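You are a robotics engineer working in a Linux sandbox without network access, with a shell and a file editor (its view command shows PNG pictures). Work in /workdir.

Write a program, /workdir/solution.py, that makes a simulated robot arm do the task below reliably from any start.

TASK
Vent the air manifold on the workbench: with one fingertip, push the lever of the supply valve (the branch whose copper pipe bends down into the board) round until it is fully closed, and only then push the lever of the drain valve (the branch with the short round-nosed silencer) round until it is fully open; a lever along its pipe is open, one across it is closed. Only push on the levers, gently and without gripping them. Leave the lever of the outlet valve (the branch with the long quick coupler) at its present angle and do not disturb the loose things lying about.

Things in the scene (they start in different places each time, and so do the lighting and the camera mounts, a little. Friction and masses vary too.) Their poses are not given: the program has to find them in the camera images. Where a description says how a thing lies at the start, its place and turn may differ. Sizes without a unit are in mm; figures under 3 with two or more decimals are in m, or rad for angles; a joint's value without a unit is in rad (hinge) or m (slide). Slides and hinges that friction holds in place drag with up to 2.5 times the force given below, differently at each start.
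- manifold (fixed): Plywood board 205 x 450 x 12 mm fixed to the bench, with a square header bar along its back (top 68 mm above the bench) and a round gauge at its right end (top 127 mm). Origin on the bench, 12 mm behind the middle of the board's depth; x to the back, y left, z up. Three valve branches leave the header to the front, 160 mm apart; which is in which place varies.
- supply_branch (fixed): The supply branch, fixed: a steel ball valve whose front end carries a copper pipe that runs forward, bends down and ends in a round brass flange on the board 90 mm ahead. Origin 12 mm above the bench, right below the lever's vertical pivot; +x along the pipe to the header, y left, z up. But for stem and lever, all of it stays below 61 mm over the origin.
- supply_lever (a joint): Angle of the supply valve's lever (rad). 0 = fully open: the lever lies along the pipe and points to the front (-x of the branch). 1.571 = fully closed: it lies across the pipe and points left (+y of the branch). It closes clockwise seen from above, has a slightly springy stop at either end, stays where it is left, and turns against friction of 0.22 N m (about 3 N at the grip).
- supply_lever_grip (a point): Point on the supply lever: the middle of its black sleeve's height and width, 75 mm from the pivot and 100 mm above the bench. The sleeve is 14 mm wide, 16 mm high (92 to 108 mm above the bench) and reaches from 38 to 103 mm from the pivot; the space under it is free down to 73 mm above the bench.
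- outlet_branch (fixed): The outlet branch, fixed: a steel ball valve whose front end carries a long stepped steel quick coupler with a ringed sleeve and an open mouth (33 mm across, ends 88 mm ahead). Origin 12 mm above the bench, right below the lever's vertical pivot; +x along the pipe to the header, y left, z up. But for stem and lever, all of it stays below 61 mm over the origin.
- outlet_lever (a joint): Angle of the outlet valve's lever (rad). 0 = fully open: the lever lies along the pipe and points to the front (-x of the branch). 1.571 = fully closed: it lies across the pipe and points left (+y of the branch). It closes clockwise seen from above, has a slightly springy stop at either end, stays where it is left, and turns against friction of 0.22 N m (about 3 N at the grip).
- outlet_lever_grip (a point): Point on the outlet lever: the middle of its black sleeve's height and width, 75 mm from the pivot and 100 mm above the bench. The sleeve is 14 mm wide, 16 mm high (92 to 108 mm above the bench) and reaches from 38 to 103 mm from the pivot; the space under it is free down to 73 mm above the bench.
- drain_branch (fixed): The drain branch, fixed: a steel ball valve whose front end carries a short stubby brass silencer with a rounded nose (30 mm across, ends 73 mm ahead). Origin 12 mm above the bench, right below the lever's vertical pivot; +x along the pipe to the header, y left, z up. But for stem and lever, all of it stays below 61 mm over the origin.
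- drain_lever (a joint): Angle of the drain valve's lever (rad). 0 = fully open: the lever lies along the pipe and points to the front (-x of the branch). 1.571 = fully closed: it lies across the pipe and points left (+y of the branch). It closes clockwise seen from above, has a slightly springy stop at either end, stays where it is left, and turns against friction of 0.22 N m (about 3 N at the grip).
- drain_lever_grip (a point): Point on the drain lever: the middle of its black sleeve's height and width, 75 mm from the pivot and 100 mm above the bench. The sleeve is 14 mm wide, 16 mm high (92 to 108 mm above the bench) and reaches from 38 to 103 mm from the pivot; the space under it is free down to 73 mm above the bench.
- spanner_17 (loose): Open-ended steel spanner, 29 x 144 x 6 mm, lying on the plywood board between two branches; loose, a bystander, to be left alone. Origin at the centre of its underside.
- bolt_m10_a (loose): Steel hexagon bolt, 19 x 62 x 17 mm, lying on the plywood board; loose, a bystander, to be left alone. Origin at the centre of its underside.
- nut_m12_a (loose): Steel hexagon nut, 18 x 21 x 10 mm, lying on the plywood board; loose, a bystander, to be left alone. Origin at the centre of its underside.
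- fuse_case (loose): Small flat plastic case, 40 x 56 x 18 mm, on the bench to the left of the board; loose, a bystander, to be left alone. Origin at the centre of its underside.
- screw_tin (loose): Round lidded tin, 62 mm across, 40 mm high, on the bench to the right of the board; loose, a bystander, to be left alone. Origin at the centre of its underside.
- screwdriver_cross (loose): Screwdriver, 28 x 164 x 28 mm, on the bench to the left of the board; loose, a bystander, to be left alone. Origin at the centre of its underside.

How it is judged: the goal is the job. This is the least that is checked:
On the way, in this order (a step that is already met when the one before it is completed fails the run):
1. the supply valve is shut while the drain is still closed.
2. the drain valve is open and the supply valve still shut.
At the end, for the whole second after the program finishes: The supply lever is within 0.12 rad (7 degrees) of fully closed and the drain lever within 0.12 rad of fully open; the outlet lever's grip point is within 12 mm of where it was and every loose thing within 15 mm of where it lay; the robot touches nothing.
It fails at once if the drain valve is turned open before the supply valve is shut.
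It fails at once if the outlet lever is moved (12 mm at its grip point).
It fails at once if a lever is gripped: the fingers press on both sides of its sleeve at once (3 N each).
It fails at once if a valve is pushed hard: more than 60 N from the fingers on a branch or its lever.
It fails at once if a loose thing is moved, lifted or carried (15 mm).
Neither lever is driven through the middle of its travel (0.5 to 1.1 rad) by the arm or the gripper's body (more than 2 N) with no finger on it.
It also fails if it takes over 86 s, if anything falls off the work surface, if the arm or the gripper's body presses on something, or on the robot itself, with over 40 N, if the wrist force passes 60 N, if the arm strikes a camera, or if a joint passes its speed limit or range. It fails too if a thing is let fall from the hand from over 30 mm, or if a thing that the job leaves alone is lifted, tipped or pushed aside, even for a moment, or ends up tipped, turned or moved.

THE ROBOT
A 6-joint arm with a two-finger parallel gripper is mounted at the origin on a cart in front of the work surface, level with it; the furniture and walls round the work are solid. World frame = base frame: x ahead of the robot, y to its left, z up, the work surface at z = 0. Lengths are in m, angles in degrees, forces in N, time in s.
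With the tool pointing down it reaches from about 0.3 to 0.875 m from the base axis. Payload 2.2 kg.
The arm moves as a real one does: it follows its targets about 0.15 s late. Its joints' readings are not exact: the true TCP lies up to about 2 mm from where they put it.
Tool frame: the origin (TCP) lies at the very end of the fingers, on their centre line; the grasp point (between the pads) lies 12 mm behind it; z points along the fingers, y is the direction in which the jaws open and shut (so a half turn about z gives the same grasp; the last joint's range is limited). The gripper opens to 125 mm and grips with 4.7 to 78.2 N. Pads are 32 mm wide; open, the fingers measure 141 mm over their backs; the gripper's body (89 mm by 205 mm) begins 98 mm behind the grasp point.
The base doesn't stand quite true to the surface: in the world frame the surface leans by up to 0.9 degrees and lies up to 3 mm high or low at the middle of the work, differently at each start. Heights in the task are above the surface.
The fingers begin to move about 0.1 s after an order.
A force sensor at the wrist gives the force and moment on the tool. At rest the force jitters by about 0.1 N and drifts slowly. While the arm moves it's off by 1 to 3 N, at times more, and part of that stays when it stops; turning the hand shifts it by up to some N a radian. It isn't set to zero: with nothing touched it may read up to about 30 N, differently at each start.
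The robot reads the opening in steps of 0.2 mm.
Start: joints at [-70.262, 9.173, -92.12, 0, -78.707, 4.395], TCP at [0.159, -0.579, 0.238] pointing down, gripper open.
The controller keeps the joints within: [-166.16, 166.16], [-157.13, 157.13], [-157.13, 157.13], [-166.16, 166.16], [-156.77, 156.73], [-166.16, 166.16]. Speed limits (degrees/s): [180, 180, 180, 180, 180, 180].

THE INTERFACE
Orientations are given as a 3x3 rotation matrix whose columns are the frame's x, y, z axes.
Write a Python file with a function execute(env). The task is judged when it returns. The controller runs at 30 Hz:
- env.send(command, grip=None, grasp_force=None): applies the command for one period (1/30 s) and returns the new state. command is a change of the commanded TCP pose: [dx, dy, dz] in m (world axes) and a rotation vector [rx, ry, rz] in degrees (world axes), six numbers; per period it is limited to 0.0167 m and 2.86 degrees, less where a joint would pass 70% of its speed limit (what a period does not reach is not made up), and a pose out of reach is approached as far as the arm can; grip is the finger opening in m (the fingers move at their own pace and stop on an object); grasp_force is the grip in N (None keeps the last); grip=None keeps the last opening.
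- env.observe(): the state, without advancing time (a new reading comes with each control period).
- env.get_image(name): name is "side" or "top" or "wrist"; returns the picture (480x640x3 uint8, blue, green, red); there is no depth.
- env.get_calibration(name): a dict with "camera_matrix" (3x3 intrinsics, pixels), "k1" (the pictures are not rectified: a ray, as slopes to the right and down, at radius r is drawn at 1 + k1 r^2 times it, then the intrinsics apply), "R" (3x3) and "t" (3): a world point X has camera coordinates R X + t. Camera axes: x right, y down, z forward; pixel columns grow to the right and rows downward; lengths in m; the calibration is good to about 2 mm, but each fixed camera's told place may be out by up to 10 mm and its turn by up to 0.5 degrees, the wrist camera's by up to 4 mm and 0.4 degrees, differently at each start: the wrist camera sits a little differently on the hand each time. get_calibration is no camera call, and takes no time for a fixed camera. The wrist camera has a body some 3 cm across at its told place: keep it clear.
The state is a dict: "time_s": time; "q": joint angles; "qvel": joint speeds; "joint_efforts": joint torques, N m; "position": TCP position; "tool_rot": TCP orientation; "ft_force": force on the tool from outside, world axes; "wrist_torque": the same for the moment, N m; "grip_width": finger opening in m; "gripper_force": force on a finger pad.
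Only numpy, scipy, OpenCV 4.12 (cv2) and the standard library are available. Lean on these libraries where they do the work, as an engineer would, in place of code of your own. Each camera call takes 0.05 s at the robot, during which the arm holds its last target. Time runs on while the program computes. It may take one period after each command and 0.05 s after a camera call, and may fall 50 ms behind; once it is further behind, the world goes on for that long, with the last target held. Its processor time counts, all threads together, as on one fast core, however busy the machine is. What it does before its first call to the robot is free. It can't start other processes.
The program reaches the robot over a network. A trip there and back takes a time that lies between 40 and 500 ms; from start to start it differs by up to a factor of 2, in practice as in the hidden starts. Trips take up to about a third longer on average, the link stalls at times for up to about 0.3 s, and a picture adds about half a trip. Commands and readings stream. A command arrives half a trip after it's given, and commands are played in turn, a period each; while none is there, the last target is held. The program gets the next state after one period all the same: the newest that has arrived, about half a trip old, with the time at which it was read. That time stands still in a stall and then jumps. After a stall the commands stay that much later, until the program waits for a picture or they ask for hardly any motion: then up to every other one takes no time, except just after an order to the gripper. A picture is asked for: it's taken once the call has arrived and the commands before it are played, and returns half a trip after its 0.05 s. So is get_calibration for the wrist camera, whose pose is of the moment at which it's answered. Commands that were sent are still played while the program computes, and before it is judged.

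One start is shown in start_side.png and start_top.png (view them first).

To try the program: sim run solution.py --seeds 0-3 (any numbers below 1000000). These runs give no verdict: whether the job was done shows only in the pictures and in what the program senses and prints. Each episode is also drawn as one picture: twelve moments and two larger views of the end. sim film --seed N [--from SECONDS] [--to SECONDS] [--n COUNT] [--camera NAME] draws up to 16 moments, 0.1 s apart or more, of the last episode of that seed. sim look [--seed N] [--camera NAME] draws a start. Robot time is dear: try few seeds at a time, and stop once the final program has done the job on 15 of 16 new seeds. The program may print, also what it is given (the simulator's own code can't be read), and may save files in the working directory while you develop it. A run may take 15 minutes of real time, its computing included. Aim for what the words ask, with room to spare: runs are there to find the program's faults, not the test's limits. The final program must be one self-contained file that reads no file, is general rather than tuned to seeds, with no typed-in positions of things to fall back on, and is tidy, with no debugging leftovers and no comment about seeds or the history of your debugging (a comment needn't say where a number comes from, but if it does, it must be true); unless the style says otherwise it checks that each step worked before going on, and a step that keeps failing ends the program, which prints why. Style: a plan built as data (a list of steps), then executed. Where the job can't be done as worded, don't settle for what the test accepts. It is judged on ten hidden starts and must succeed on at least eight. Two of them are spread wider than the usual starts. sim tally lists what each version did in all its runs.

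View /workdir/start_side.png

View /workdir/start_top.png

```bash
cd /workdir; ls -la; sim --help; sim run --help; sim look --help; sim film --help; nproc; python3 -V
```

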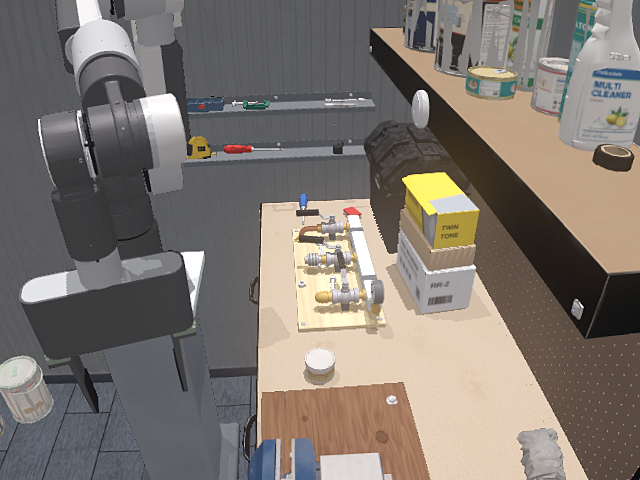

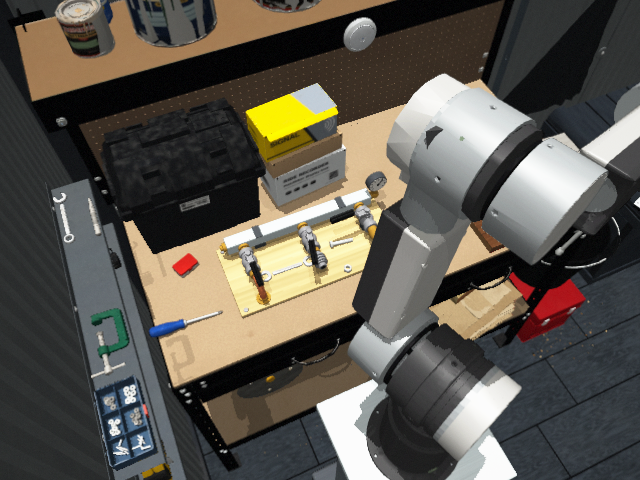

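```text
total 924
drwxr-xr-x  3 agent agent   4096 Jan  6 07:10 .
drwxr-xr-x 23 root  root    4096 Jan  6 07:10 ..
drwxr-xr-x  2 agent agent   4096 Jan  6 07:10 pics
-rw-r--r--  1 agent agent 435078 Jan  1  1970 start_side.png
-rw-r--r--  1 agent agent 494499 Jan  1  1970 start_top.png
usage: sim [-h] {run,look,film,tally} ...

positional arguments:
  {run,look,film,tally}

options:
  -h, --help            show this help message and exit
usage: sim run [-h] [--seeds SEEDS] [--film] program

positional arguments:
  program

options:
  -h, --help     show this help message and exit
  --seeds SEEDS
  --film
usage: sim look [-h] [--seed SEED] [--camera CAMERA]

options:
  -h, --help       show this help message and exit
  --seed SEED
  --camera CAMERA
usage: sim film [-h] [--seed SEED] [--from START] [--to STOP] [--n N]
                [--camera CAMERA]

options:
  -h, --help       show this help message and exit
  --seed SEED
  --from START
  --to STOP
  --n N
  --camera CAMERA
4
Python 3.13.15
```

```bash
cd /workdir; for s in 0 1 2 3 4 5; do sim look --seed $s --camera top; done; sim look --seed 0 --camera wrist; sim look --seed 0; ls pics; sim tally
```

```text
picture: /workdir/pics/look_1.png
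picture: /workdir/pics/look_2.png
picture: /workdir/pics/look_3.png
picture: /workdir/pics/look_4.png
picture: /workdir/pics/look_5.png
picture: /workdir/pics/look_6.png
picture: /workdir/pics/look_7.png
picture: /workdir/pics/look_8.png
look_1.png
look_2.png
look_3.png
look_4.png
look_5.png
look_6.png
look_7.png
look_8.png
no runs yet
```

```bash
cd /workdir; python3 -c "
import cv2,numpy as np
I=[cv2.imread(f'pics/look_{i}.png') for i in range(1,9)]
print([i.shape for i in I])
I=[cv2.resize(i,(640,480)) for i in I[:7]]
cv2.imwrite('m.png',np.vstack([np.hstack(I[:3]),np.hstack(I[3:6])]))"
```

View /workdir/m.png

View /workdir/pics/look_7.png

```text
[(480, 640, 3), (480, 640, 3), (480, 640, 3), (480, 640, 3), (480, 640, 3), (480, 640, 3), (480, 640, 3), (480, 640, 3)]
```

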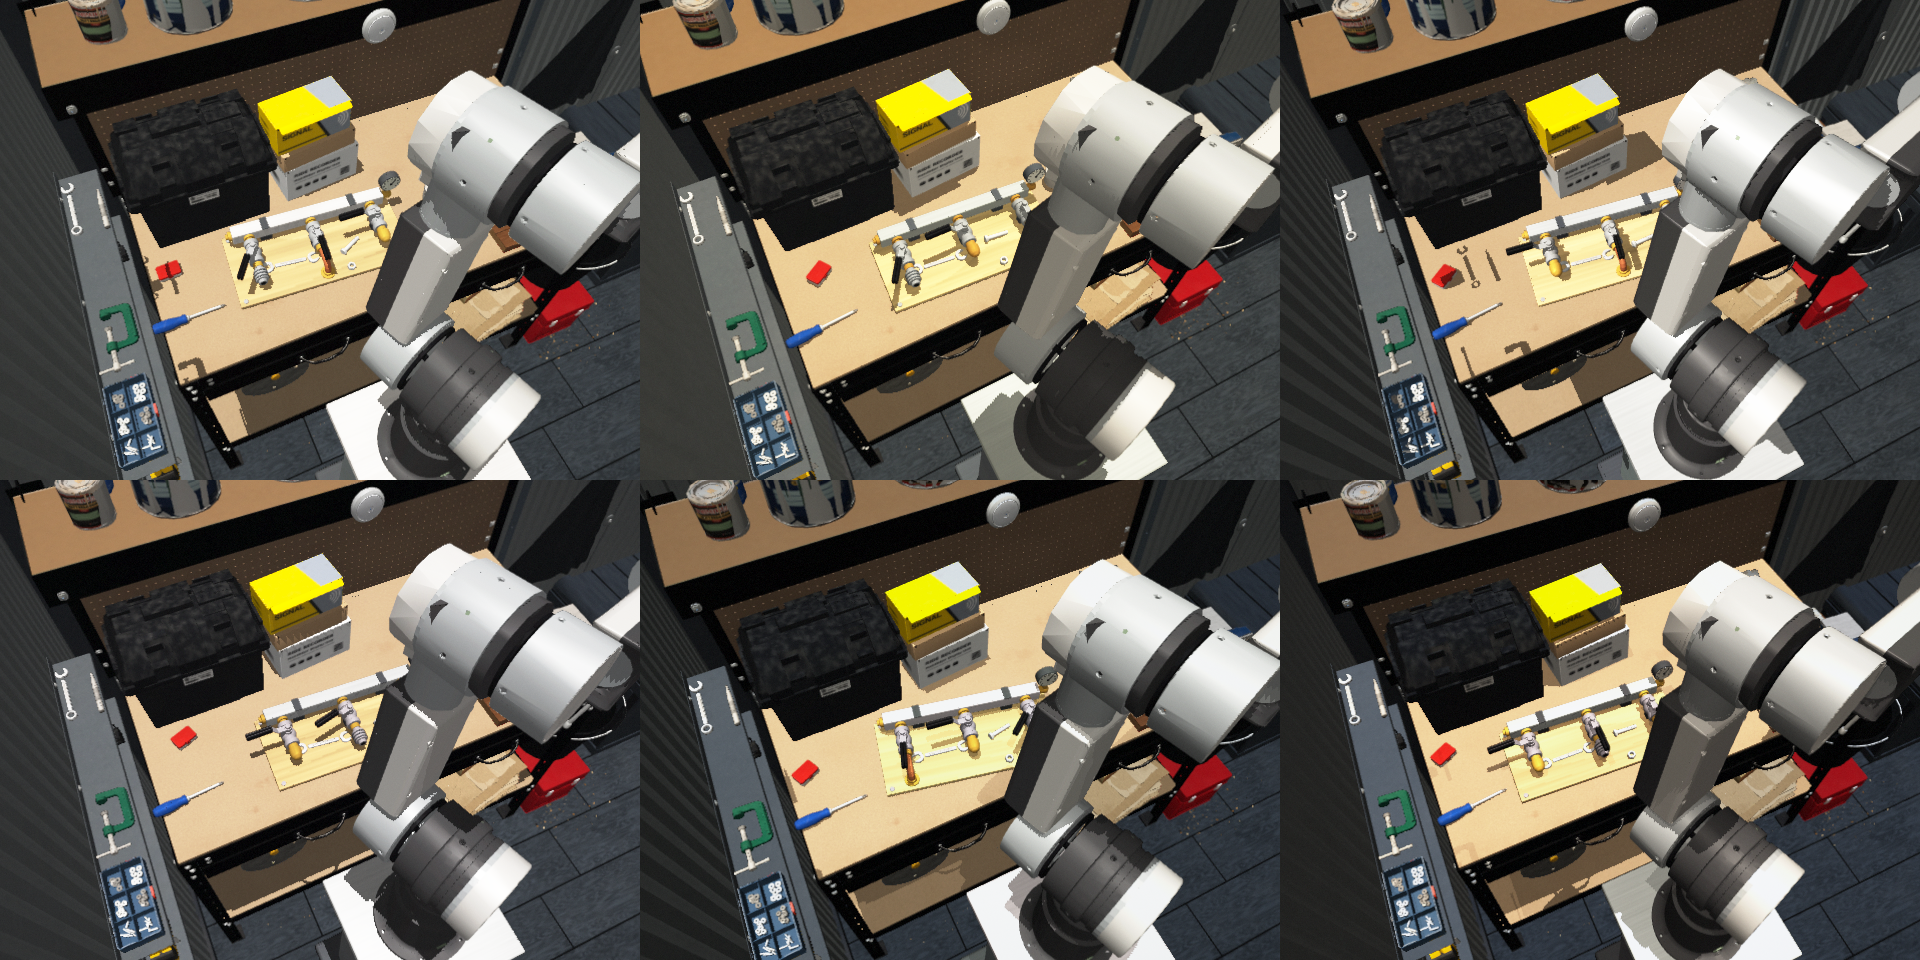

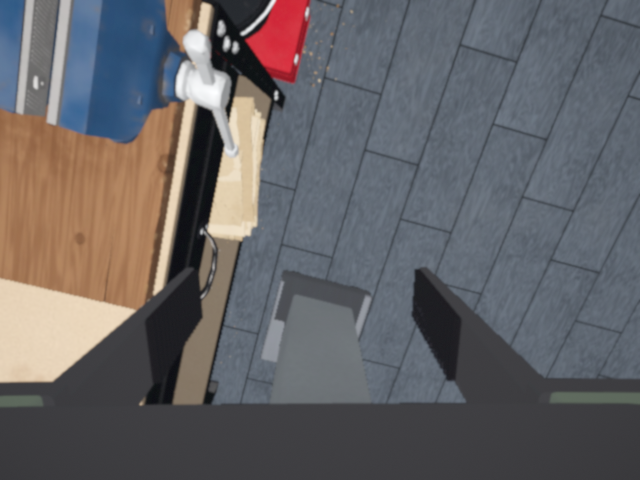

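```bash
cd /workdir; mkdir -p d; cat > probe.py <<'E'
import numpy as np, cv2, pickle
np.set_printoptions(precision=4,suppress=True)
def execute(env):
    s=env.observe(); print(s)
    D={}
    for n in ['side','top','wrist']:
        c=env.get_calibration(n); print(n,c); R=np.array(c['R']);t=np.array(c['t']); print('pos',-R.T@t)
        D[n]=(env.get_image(n),c); print(env.observe()['time_s'])
    T=np.array(s['tool_rot']); print(T.T@(-R.T@t-s['position']), T.T@R.T)
    pickle.dump(D,open('d/probe.pkl','wb'))
E
sim run probe.py --seeds 0; ls d
```

```text
seed 0: ran (2.42 s)
  peaks (forces smoothed over 0.04 s; joint_speed as a share of its limit): {'wrist_N': 0.81, 'joint_speed': 0.0}
  printed:
    {'time_s': 0.0, 'q': array([-70.2558,   9.5238, -92.6898,   0.1367, -78.6911,   4.3919]), 'qvel': array([ 0.0162,  0.356 , -0.7097,  0.1121, -0.2332, -0.0109]), 'joint_efforts': array([ -0.156 , -39.3624,  30.0096,  -1.8314,  -0.1212,   0.0076]), 'position': array([ 0.1578, -0.573 ,  0.2294]), 'tool_rot': array([[ 0.2643, -0.9644, -0.0031],
           [-0.9643, -0.2643,  0.0157],
           [-0.0159, -0.0011, -0.9999]]), 'ft_force': array([  3.7797,   7.3101, -12.2474]), 'wrist_torque': array([ 0.243 , -0.0122,  0.0687]), 'gripper_force': 0.0, 'grip_width': 0.12509499999999998}
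    side {'camera_matrix': array([[511.9104,   0.    , 320.3872],
           [  0.    , 511.9104, 245.4364],
           [  0.    ,   0.    ,   1.    ]]), 'k1': -0.14737719612766692, 'R': array([[ 0.9925, -0.1196, -0.0242],
           [-0.0848, -0.5338, -0.8413],
           [ 0.0877,  0.8371, -0.54  ]]), 't': array([-0.4737,  0.1199,  1.3185])}
    pos [ 0.3648 -1.0963  0.8013]
    0.225
    top {'camera_matrix': array([[550.3503,   0.    , 316.4004],
           [  0.    , 550.3503, 237.6611],
           [  0.    ,   0.    ,   1.    ]]), 'k1': 0.011817468745557483, 'R': array([[-0.3986, -0.9171, -0.0035],
           [-0.7687,  0.3361, -0.5441],
           [ 0.5002, -0.2142, -0.839 ]]), 't': array([0.2259, 0.4256, 1.1456])}
    pos [-0.1559  0.3095  1.1936]
    0.5417
    wrist {'camera_matrix': array([[369.0315,   0.    , 316.7026],
           [  0.    , 369.0315, 240.3433],
           [  0.    ,   0.    ,   1.    ]]), 'k1': 0.01541808780065855, 'R': array([[-0.9646, -0.2636, -0.0011],
           [-0.2538,  0.9276,  0.2742],
           [-0.0712,  0.2648, -0.9617]]), 't': array([-0.0064,  0.5352,  0.6035])}
    pos [ 0.1726 -0.6579  0.4337]
    1.0333
    [ 0.0825  0.008  -0.2056] [[-0.0007 -0.9659 -0.2588]
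     [ 1.     -0.0007 -0.0002]
     [ 0.     -0.2588  0.9659]]
1 run
probe.pkl
```

```bash
cd /workdir; cat > u.py <<'E'
import numpy as np, cv2, pickle
np.set_printoptions(precision=4,suppress=True)
def proj(c,X):
    X=np.asarray(X,float); P=X@np.array(c['R']).T+c['t']; s=P[...,:2]/P[...,2:]
    s=s*(1+c['k1']*(s**2).sum(-1,keepdims=True)); K=c['camera_matrix']
    return s*[K[0,0],K[1,1]]+K[:2,2]
def ray(c,p):
    s=cv2.undistortPoints(np.array([[p]],float),c['camera_matrix'],np.array([c['k1'],0,0,0]))[0,0]
    d=c['R'].T@np.r_[s,1]; return -c['R'].T@c['t'],d/np.linalg.norm(d)
def onz(c,p,z):
    o,d=ray(c,p); return o+d*(z-o[2])/d[2]
def tri(*L):
    A=np.zeros((3,3));b=np.zeros(3)
    for c,p in L:
        o,d=ray(c,p);M=np.eye(3)-np.outer(d,d);A+=M;b+=M@o
    return np.linalg.solve(A,b)
def ortho(im,c,z,x0=.3,x1=.85,y0=-.45,y1=.45,r=.001):
    xs=np.arange(x1,x0,-r);ys=np.arange(y1,y0,-r)
    X,Y=np.meshgrid(xs,ys,indexing='ij');p=proj(c,np.dstack([X,Y,X*0+z])).astype(np.float32)
    return cv2.remap(im,p[...,0],p[...,1],cv2.INTER_LINEAR)
E
python3 -c "
from u import *
D=pickle.load(open('d/probe.pkl','rb'))
cv2.imwrite('m.png',np.hstack([cv2.resize(D[n][0],None,fx=1.5,fy=1.5,interpolation=cv2.INTER_CUBIC) for n in ['side','top']]))
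cv2.imwrite('m2.png',np.vstack([ortho(*D[n],0.012) for n in ['side','top']]))
"
```

View /workdir/m.png

View /workdir/m2.png

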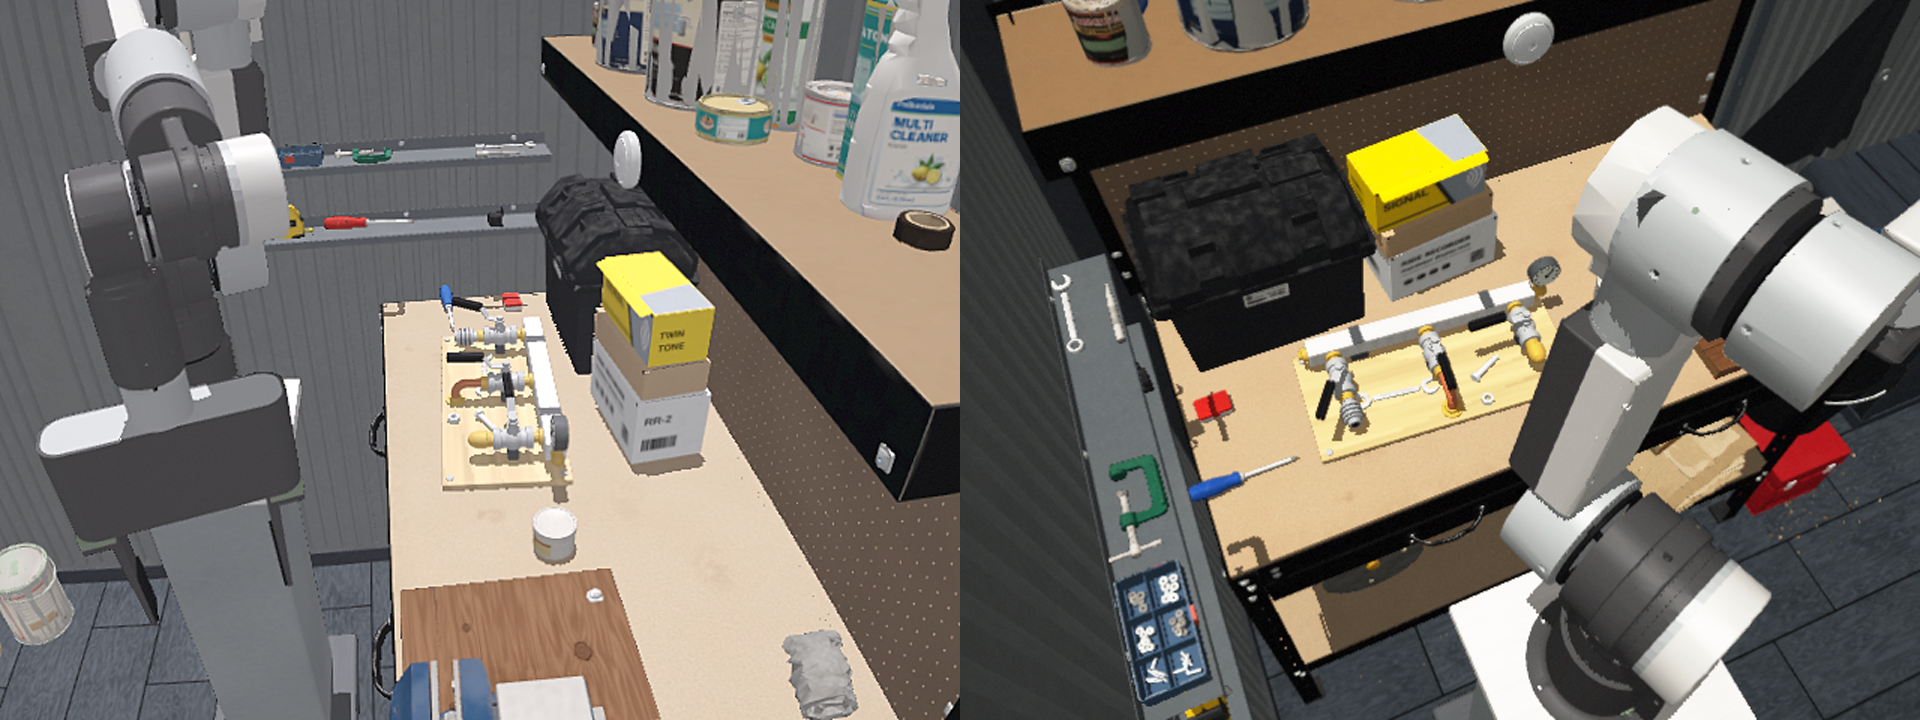

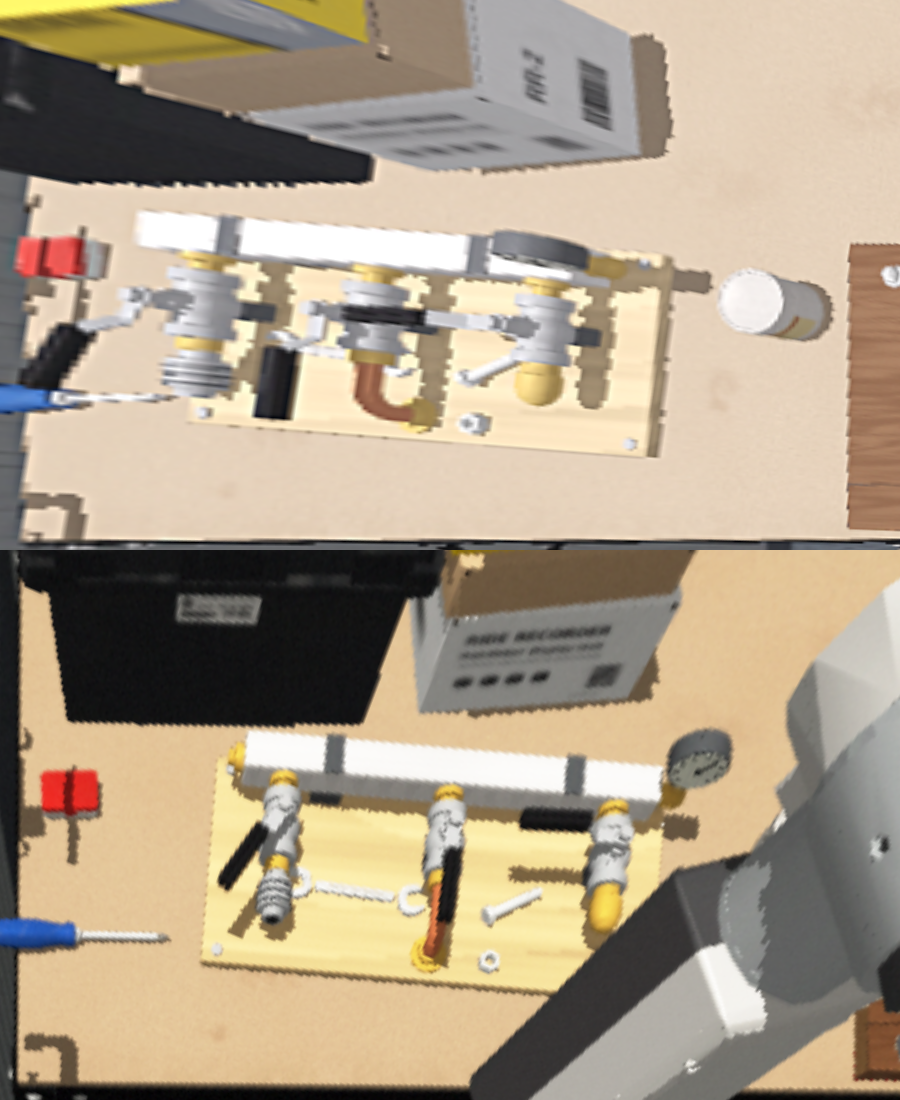

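```bash
cd /workdir; python3 -c "
from u import *
D=pickle.load(open('d/probe.pkl','rb'))
S=D['side'][1];T=D['top'][1]
def t(n,a,b): print(n,tri((S,np.array(a)/1.5),(T,(np.array(b)-[960,0])/1.5)))
t('shelf corner',(542,38),(1022,131))
t('disc',(627,158),(1528,38))
t('yellow',(598,263),(1347,160))
t('yellow2',(640,313),(1487,160))
t('toolbox',(537,212),(1140,305))
t('gauge',(558,432),(1543,271))
t('wrench',(480,151),(1075,345))
t('clamp',(372,155),(1160,490))
t('drain sleeve end',(508,372),(1470,326))
t('drain sleeve start',(509,395),(1504,315))
"
```

```text
shelf corner [0.6687 0.4472 0.5606]
disc [ 0.6574 -0.1761  0.5072]
yellow [0.7193 0.0583 0.2795]
yellow2 [ 0.7014 -0.1509  0.265 ]
toolbox [0.6641 0.4182 0.2152]
gauge [ 0.5743 -0.2045  0.1036]
wrench [0.5494 0.4955 0.3257]
clamp [0.3153 0.4434 0.341 ]
drain sleeve end [ 0.5208 -0.0424  0.1096]
drain sleeve start [ 0.516  -0.1028  0.1074]
```

```bash
cd /workdir; cat > probe.py <<'E'
import numpy as np, cv2, pickle, time
from scipy.spatial.transform import Rotation as Rot
np.set_printoptions(precision=4,suppress=True,linewidth=150)
def ori(yaw,lean):
    return Rot.from_euler('y',-lean,degrees=True)*Rot.from_euler('z',yaw,degrees=True)*Rot.from_euler('x',180,degrees=True)
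def execute(env):
    s=env.observe(); D=[]; L=[]
    for i in range(10): s=env.send([0]*6)
    st=dict(p=np.array(s['position']),R=Rot.from_matrix(s['tool_rot']))
    print(s['position'],s['q'])
    def move(p,R,T,grip=None,wait=25):
        n=int(T*30); dp=np.array(p)-st['p']; dr=(R*st['R'].inv()).as_rotvec(degrees=True)
        u=np.linspace(0,1,n+1); u=u**3*(10-15*u+6*u*u)
        for k in list(np.diff(u))+[0]*wait:
            s=env.send(np.r_[dp*k,dr*k],grip=grip,grasp_force=15); L.append(s)
        st['p']=np.array(p);st['R']=R
        print(s['time_s'],'err',s['position']-st['p'],(Rot.from_matrix(s['tool_rot'])*R.inv()).as_rotvec(degrees=True),s['q'],s['ft_force'],s['grip_width'])
    def snap(names=['wrist']):
        for n in names: D.append((n,env.get_image(n),env.get_calibration(n),env.observe()))
    move([.25,-.36,.30],ori(-55,0),2,wait=0)
    move([.42,0,.28],ori(0,8),3); snap(['wrist','top','side'])
    move([.44,0,.22],ori(0,12),1.5,grip=0); snap(['wrist','top','side'])
    move([.45,.09,.18],ori(0,12),1.5); snap()
    move([.45,-.09,.18],ori(-20,12),1.5); snap(['wrist','side'])
    pickle.dump((D,L),open('d/p_%d.pkl'%(time.time()*1000),'wb'))
E
sim run probe.py --seeds 0; ls d pics
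```

```text
seed 0: ran (17.98 s)
  peaks (forces smoothed over 0.04 s; joint_speed as a share of its limit): {'wrist_N': 1.24, 'joint_speed': 0.21}
  printed:
    [ 0.1577 -0.5727  0.229 ] [-70.2633   9.5441 -92.7189   0.1388 -78.6964   4.3953]
    2.25 err [-0.0017 -0.013   0.0076] [-0.8443 -0.5396 -0.5995] [ -50.3574  -15.0263 -108.0867   -0.1287  -85.9459    5.2501] [  1.6781   7.9057 -12.2764] 0.12509499999999998
    6.0833 err [ 0.0011 -0.0059  0.0095] [-0.0666 -0.9668  0.0161] [   6.4609  -27.5795 -119.768    -1.0884  -78.9097    6.5663] [ -3.7405   3.6568 -13.8983] 0.12509499999999998
    9.5333 err [ 0.0012 -0.0059  0.0096] [-0.0661 -0.9699  0.0158] [   6.5908  -27.7063 -126.8129   -1.6574  -68.0215    7.0149] [ -3.5872   3.516  -14.1875] 0.000394
    12.975 err [ 0.0012 -0.0059  0.0096] [-0.0669 -0.9704  0.008 ] [  20.1559  -22.793  -128.1801   -5.0683  -62.5257   22.004 ] [ -3.6039   3.7315 -14.0103] 0.000394
    15.7917 err [ 0.0011 -0.0057  0.0095] [-0.3859 -0.8868 -0.0353] [  -7.3381  -22.35   -127.1236    1.4116  -62.4007   12.1433] [ -1.9974   5.7234 -13.9165] 0.000394
seed 0 drawn, picture: /workdir/pics/film_2_0.png
1 run
d:
p_1799219726171.pkl
probe.pkl

pics:
film_2_0.png
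look_1.png
look_2.png
look_3.png
look_4.png
look_5.png
look_6.png
look_7.png
look_8.png
```

```bash
cd /workdir; python3 -c "
from u import *
import glob
D,L=pickle.load(open(sorted(glob.glob('d/p_*'))[-1],'rb'))
print([d[0] for d in D])
I=[d[1] for d in D]
cv2.imwrite('m.png',np.vstack([np.hstack([I[0],I[3]]),np.hstack([I[6],I[7]])]))
cv2.imwrite('m2.png',np.vstack([np.hstack([I[1],I[2]]),np.hstack([I[5],I[8]])]))
for s in L[:70:3]: print(s['time_s'],s['position'],s['ft_force'])
"
```

View /workdir/m.png

View /workdir/m2.png

```text
['wrist', 'top', 'side', 'wrist', 'top', 'side', 'wrist', 'wrist', 'side']
0.2833 [ 0.1577 -0.5727  0.229 ] [  3.626    7.1085 -13.0077]
0.3833 [ 0.1578 -0.573   0.2293] [  3.3478   7.1937 -12.2915]
0.4833 [ 0.1577 -0.5728  0.2291] [  3.6386   7.1912 -12.968 ]
0.5833 [ 0.1578 -0.5729  0.2292] [  3.2514   7.379  -12.8175]
0.6833 [ 0.1577 -0.5727  0.2298] [  2.7565   7.7108 -13.5104]
0.7833 [ 0.159  -0.5735  0.2345] [  2.4093   7.2578 -12.6446]
0.8833 [ 0.1616 -0.5709  0.2394] [  2.7072   6.3861 -12.8148]
0.9833 [ 0.1651 -0.5634  0.2427] [  2.5299   6.4524 -13.7622]
1.0833 [ 0.1697 -0.5529  0.2466] [  2.9058   7.9937 -12.524 ]
1.1833 [ 0.1757 -0.5398  0.2516] [  3.3629   6.525  -12.8095]
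1.2833 [ 0.1827 -0.5241  0.2571] [  1.7047   7.2671 -12.5905]
1.3833 [ 0.1905 -0.5064  0.2633] [  3.3176   8.7855 -12.5819]
1.4833 [ 0.1989 -0.4874  0.2699] [  2.9797   7.9407 -12.1231]
1.5833 [ 0.2074 -0.4677  0.2767] [  2.1132   8.4969 -12.2903]
1.6833 [ 0.2159 -0.4482  0.2834] [  1.8318   7.5819 -13.1776]
1.7833 [ 0.224  -0.4296  0.2898] [  0.1401   8.4627 -13.4376]
1.8833 [ 0.2314 -0.4126  0.2956] [  2.4225   7.6096 -13.1384]
1.9833 [ 0.2377 -0.3979  0.3005] [  1.6544   7.6414 -12.534 ]
2.0833 [ 0.2428 -0.3862  0.3041] [  1.3468   7.7716 -12.6765]
2.1833 [ 0.2465 -0.3773  0.3065] [  0.7448   8.1878 -13.0617]
2.2833 [ 0.2489 -0.3714  0.308 ] [  1.7213   8.3588 -12.4794]
2.3833 [ 0.2503 -0.3681  0.3089] [  1.082    7.4378 -13.2401]
2.4833 [ 0.2508 -0.3667  0.3092] [  1.09     7.469  -12.9529]
2.5833 [ 0.2508 -0.3663  0.3092] [  1.286    7.418  -12.9782]
```

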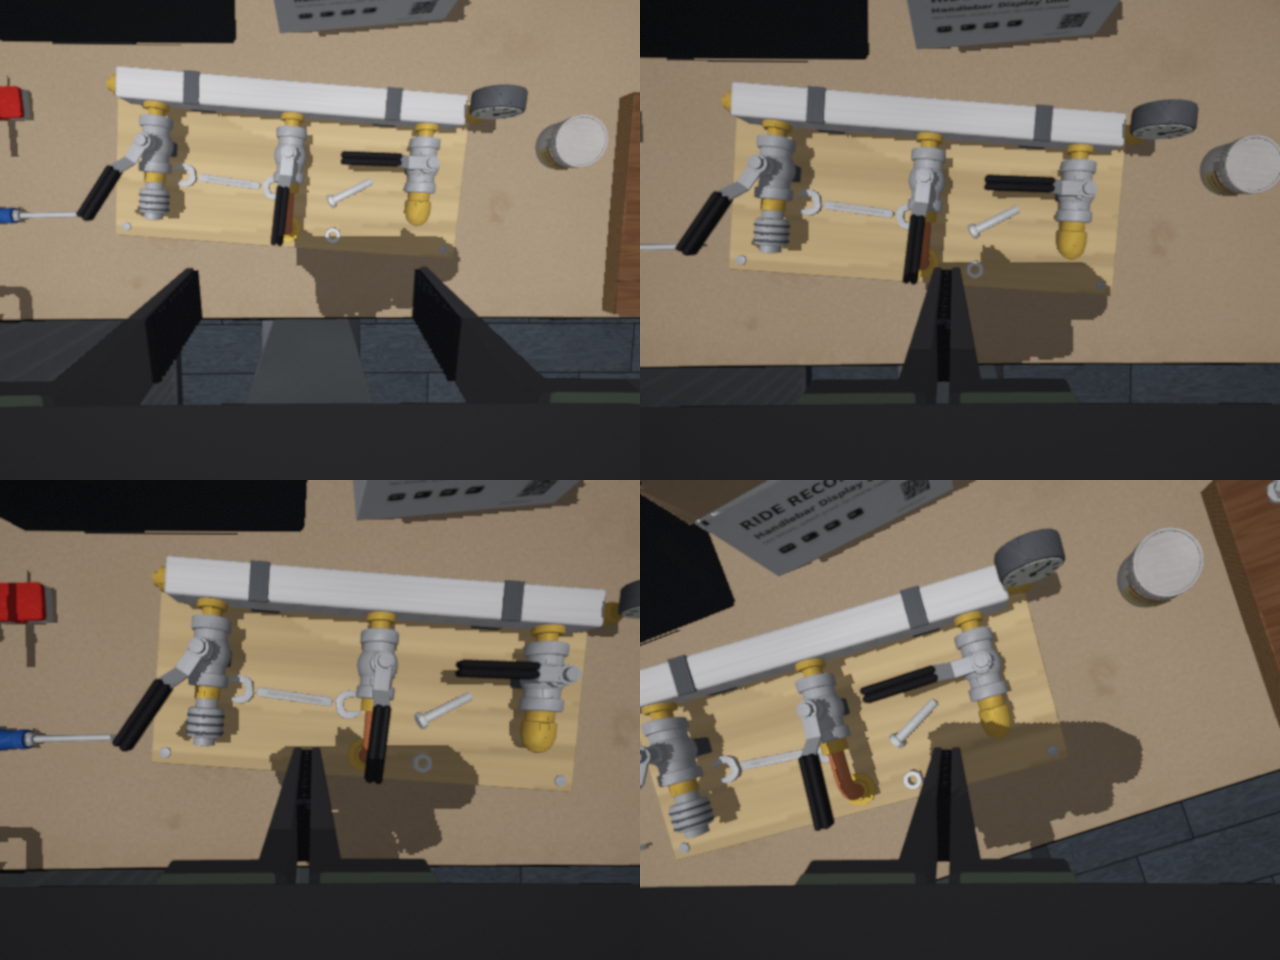

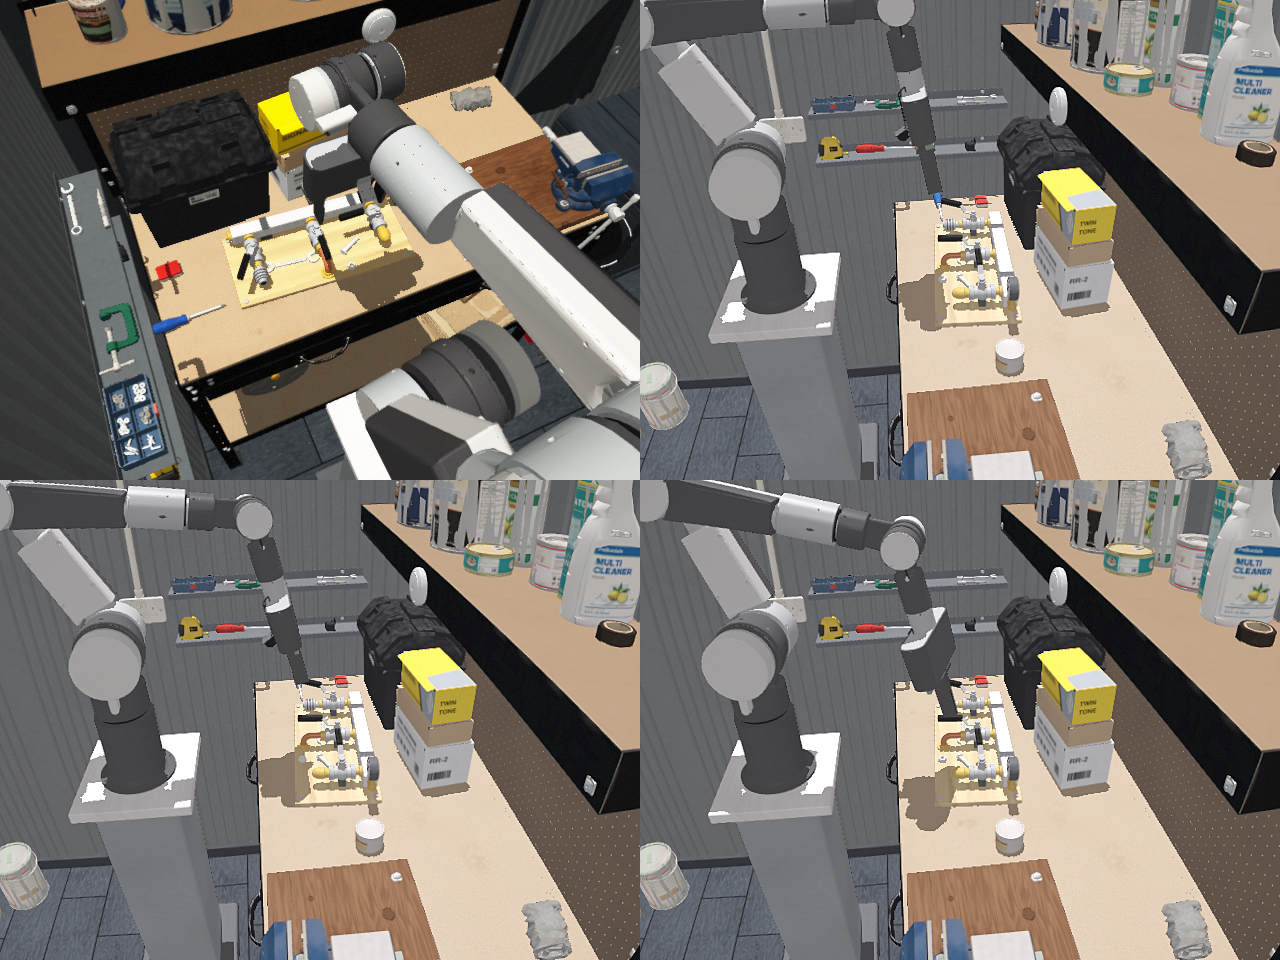

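```bash
cd /workdir; python3 -c "
from u import *
import glob
D,L=pickle.load(open(sorted(glob.glob('d/p_*'))[-1],'rb'))
I=[d[1] for d in D]
g=lambda i:(255*(i/255.)**.5).astype('uint8')
z=lambda i,x,y,w,h,f:cv2.resize(g(i)[y:y+h,x:x+w],None,fx=f,fy=f,interpolation=cv2.INTER_CUBIC)
P=pickle.load(open('d/probe.pkl','rb'))
cv2.imwrite('m.png',np.vstack([np.hstack([z(I[0],60,255,160,160,4),z(I[3],224,255,160,160,4)]),np.hstack([z(P['side'][0],20,300,160,160,4),z(I[2],250,140,80,80,8)])]))
cv2.imwrite('m2.png',np.vstack([ortho(D[k][1],D[k][2],z,.38,.66,-.32,.36,.0005) for k,z in [(3,.1),(3,.05)]]))
"
```

View /workdir/m.png

View /workdir/m2.png

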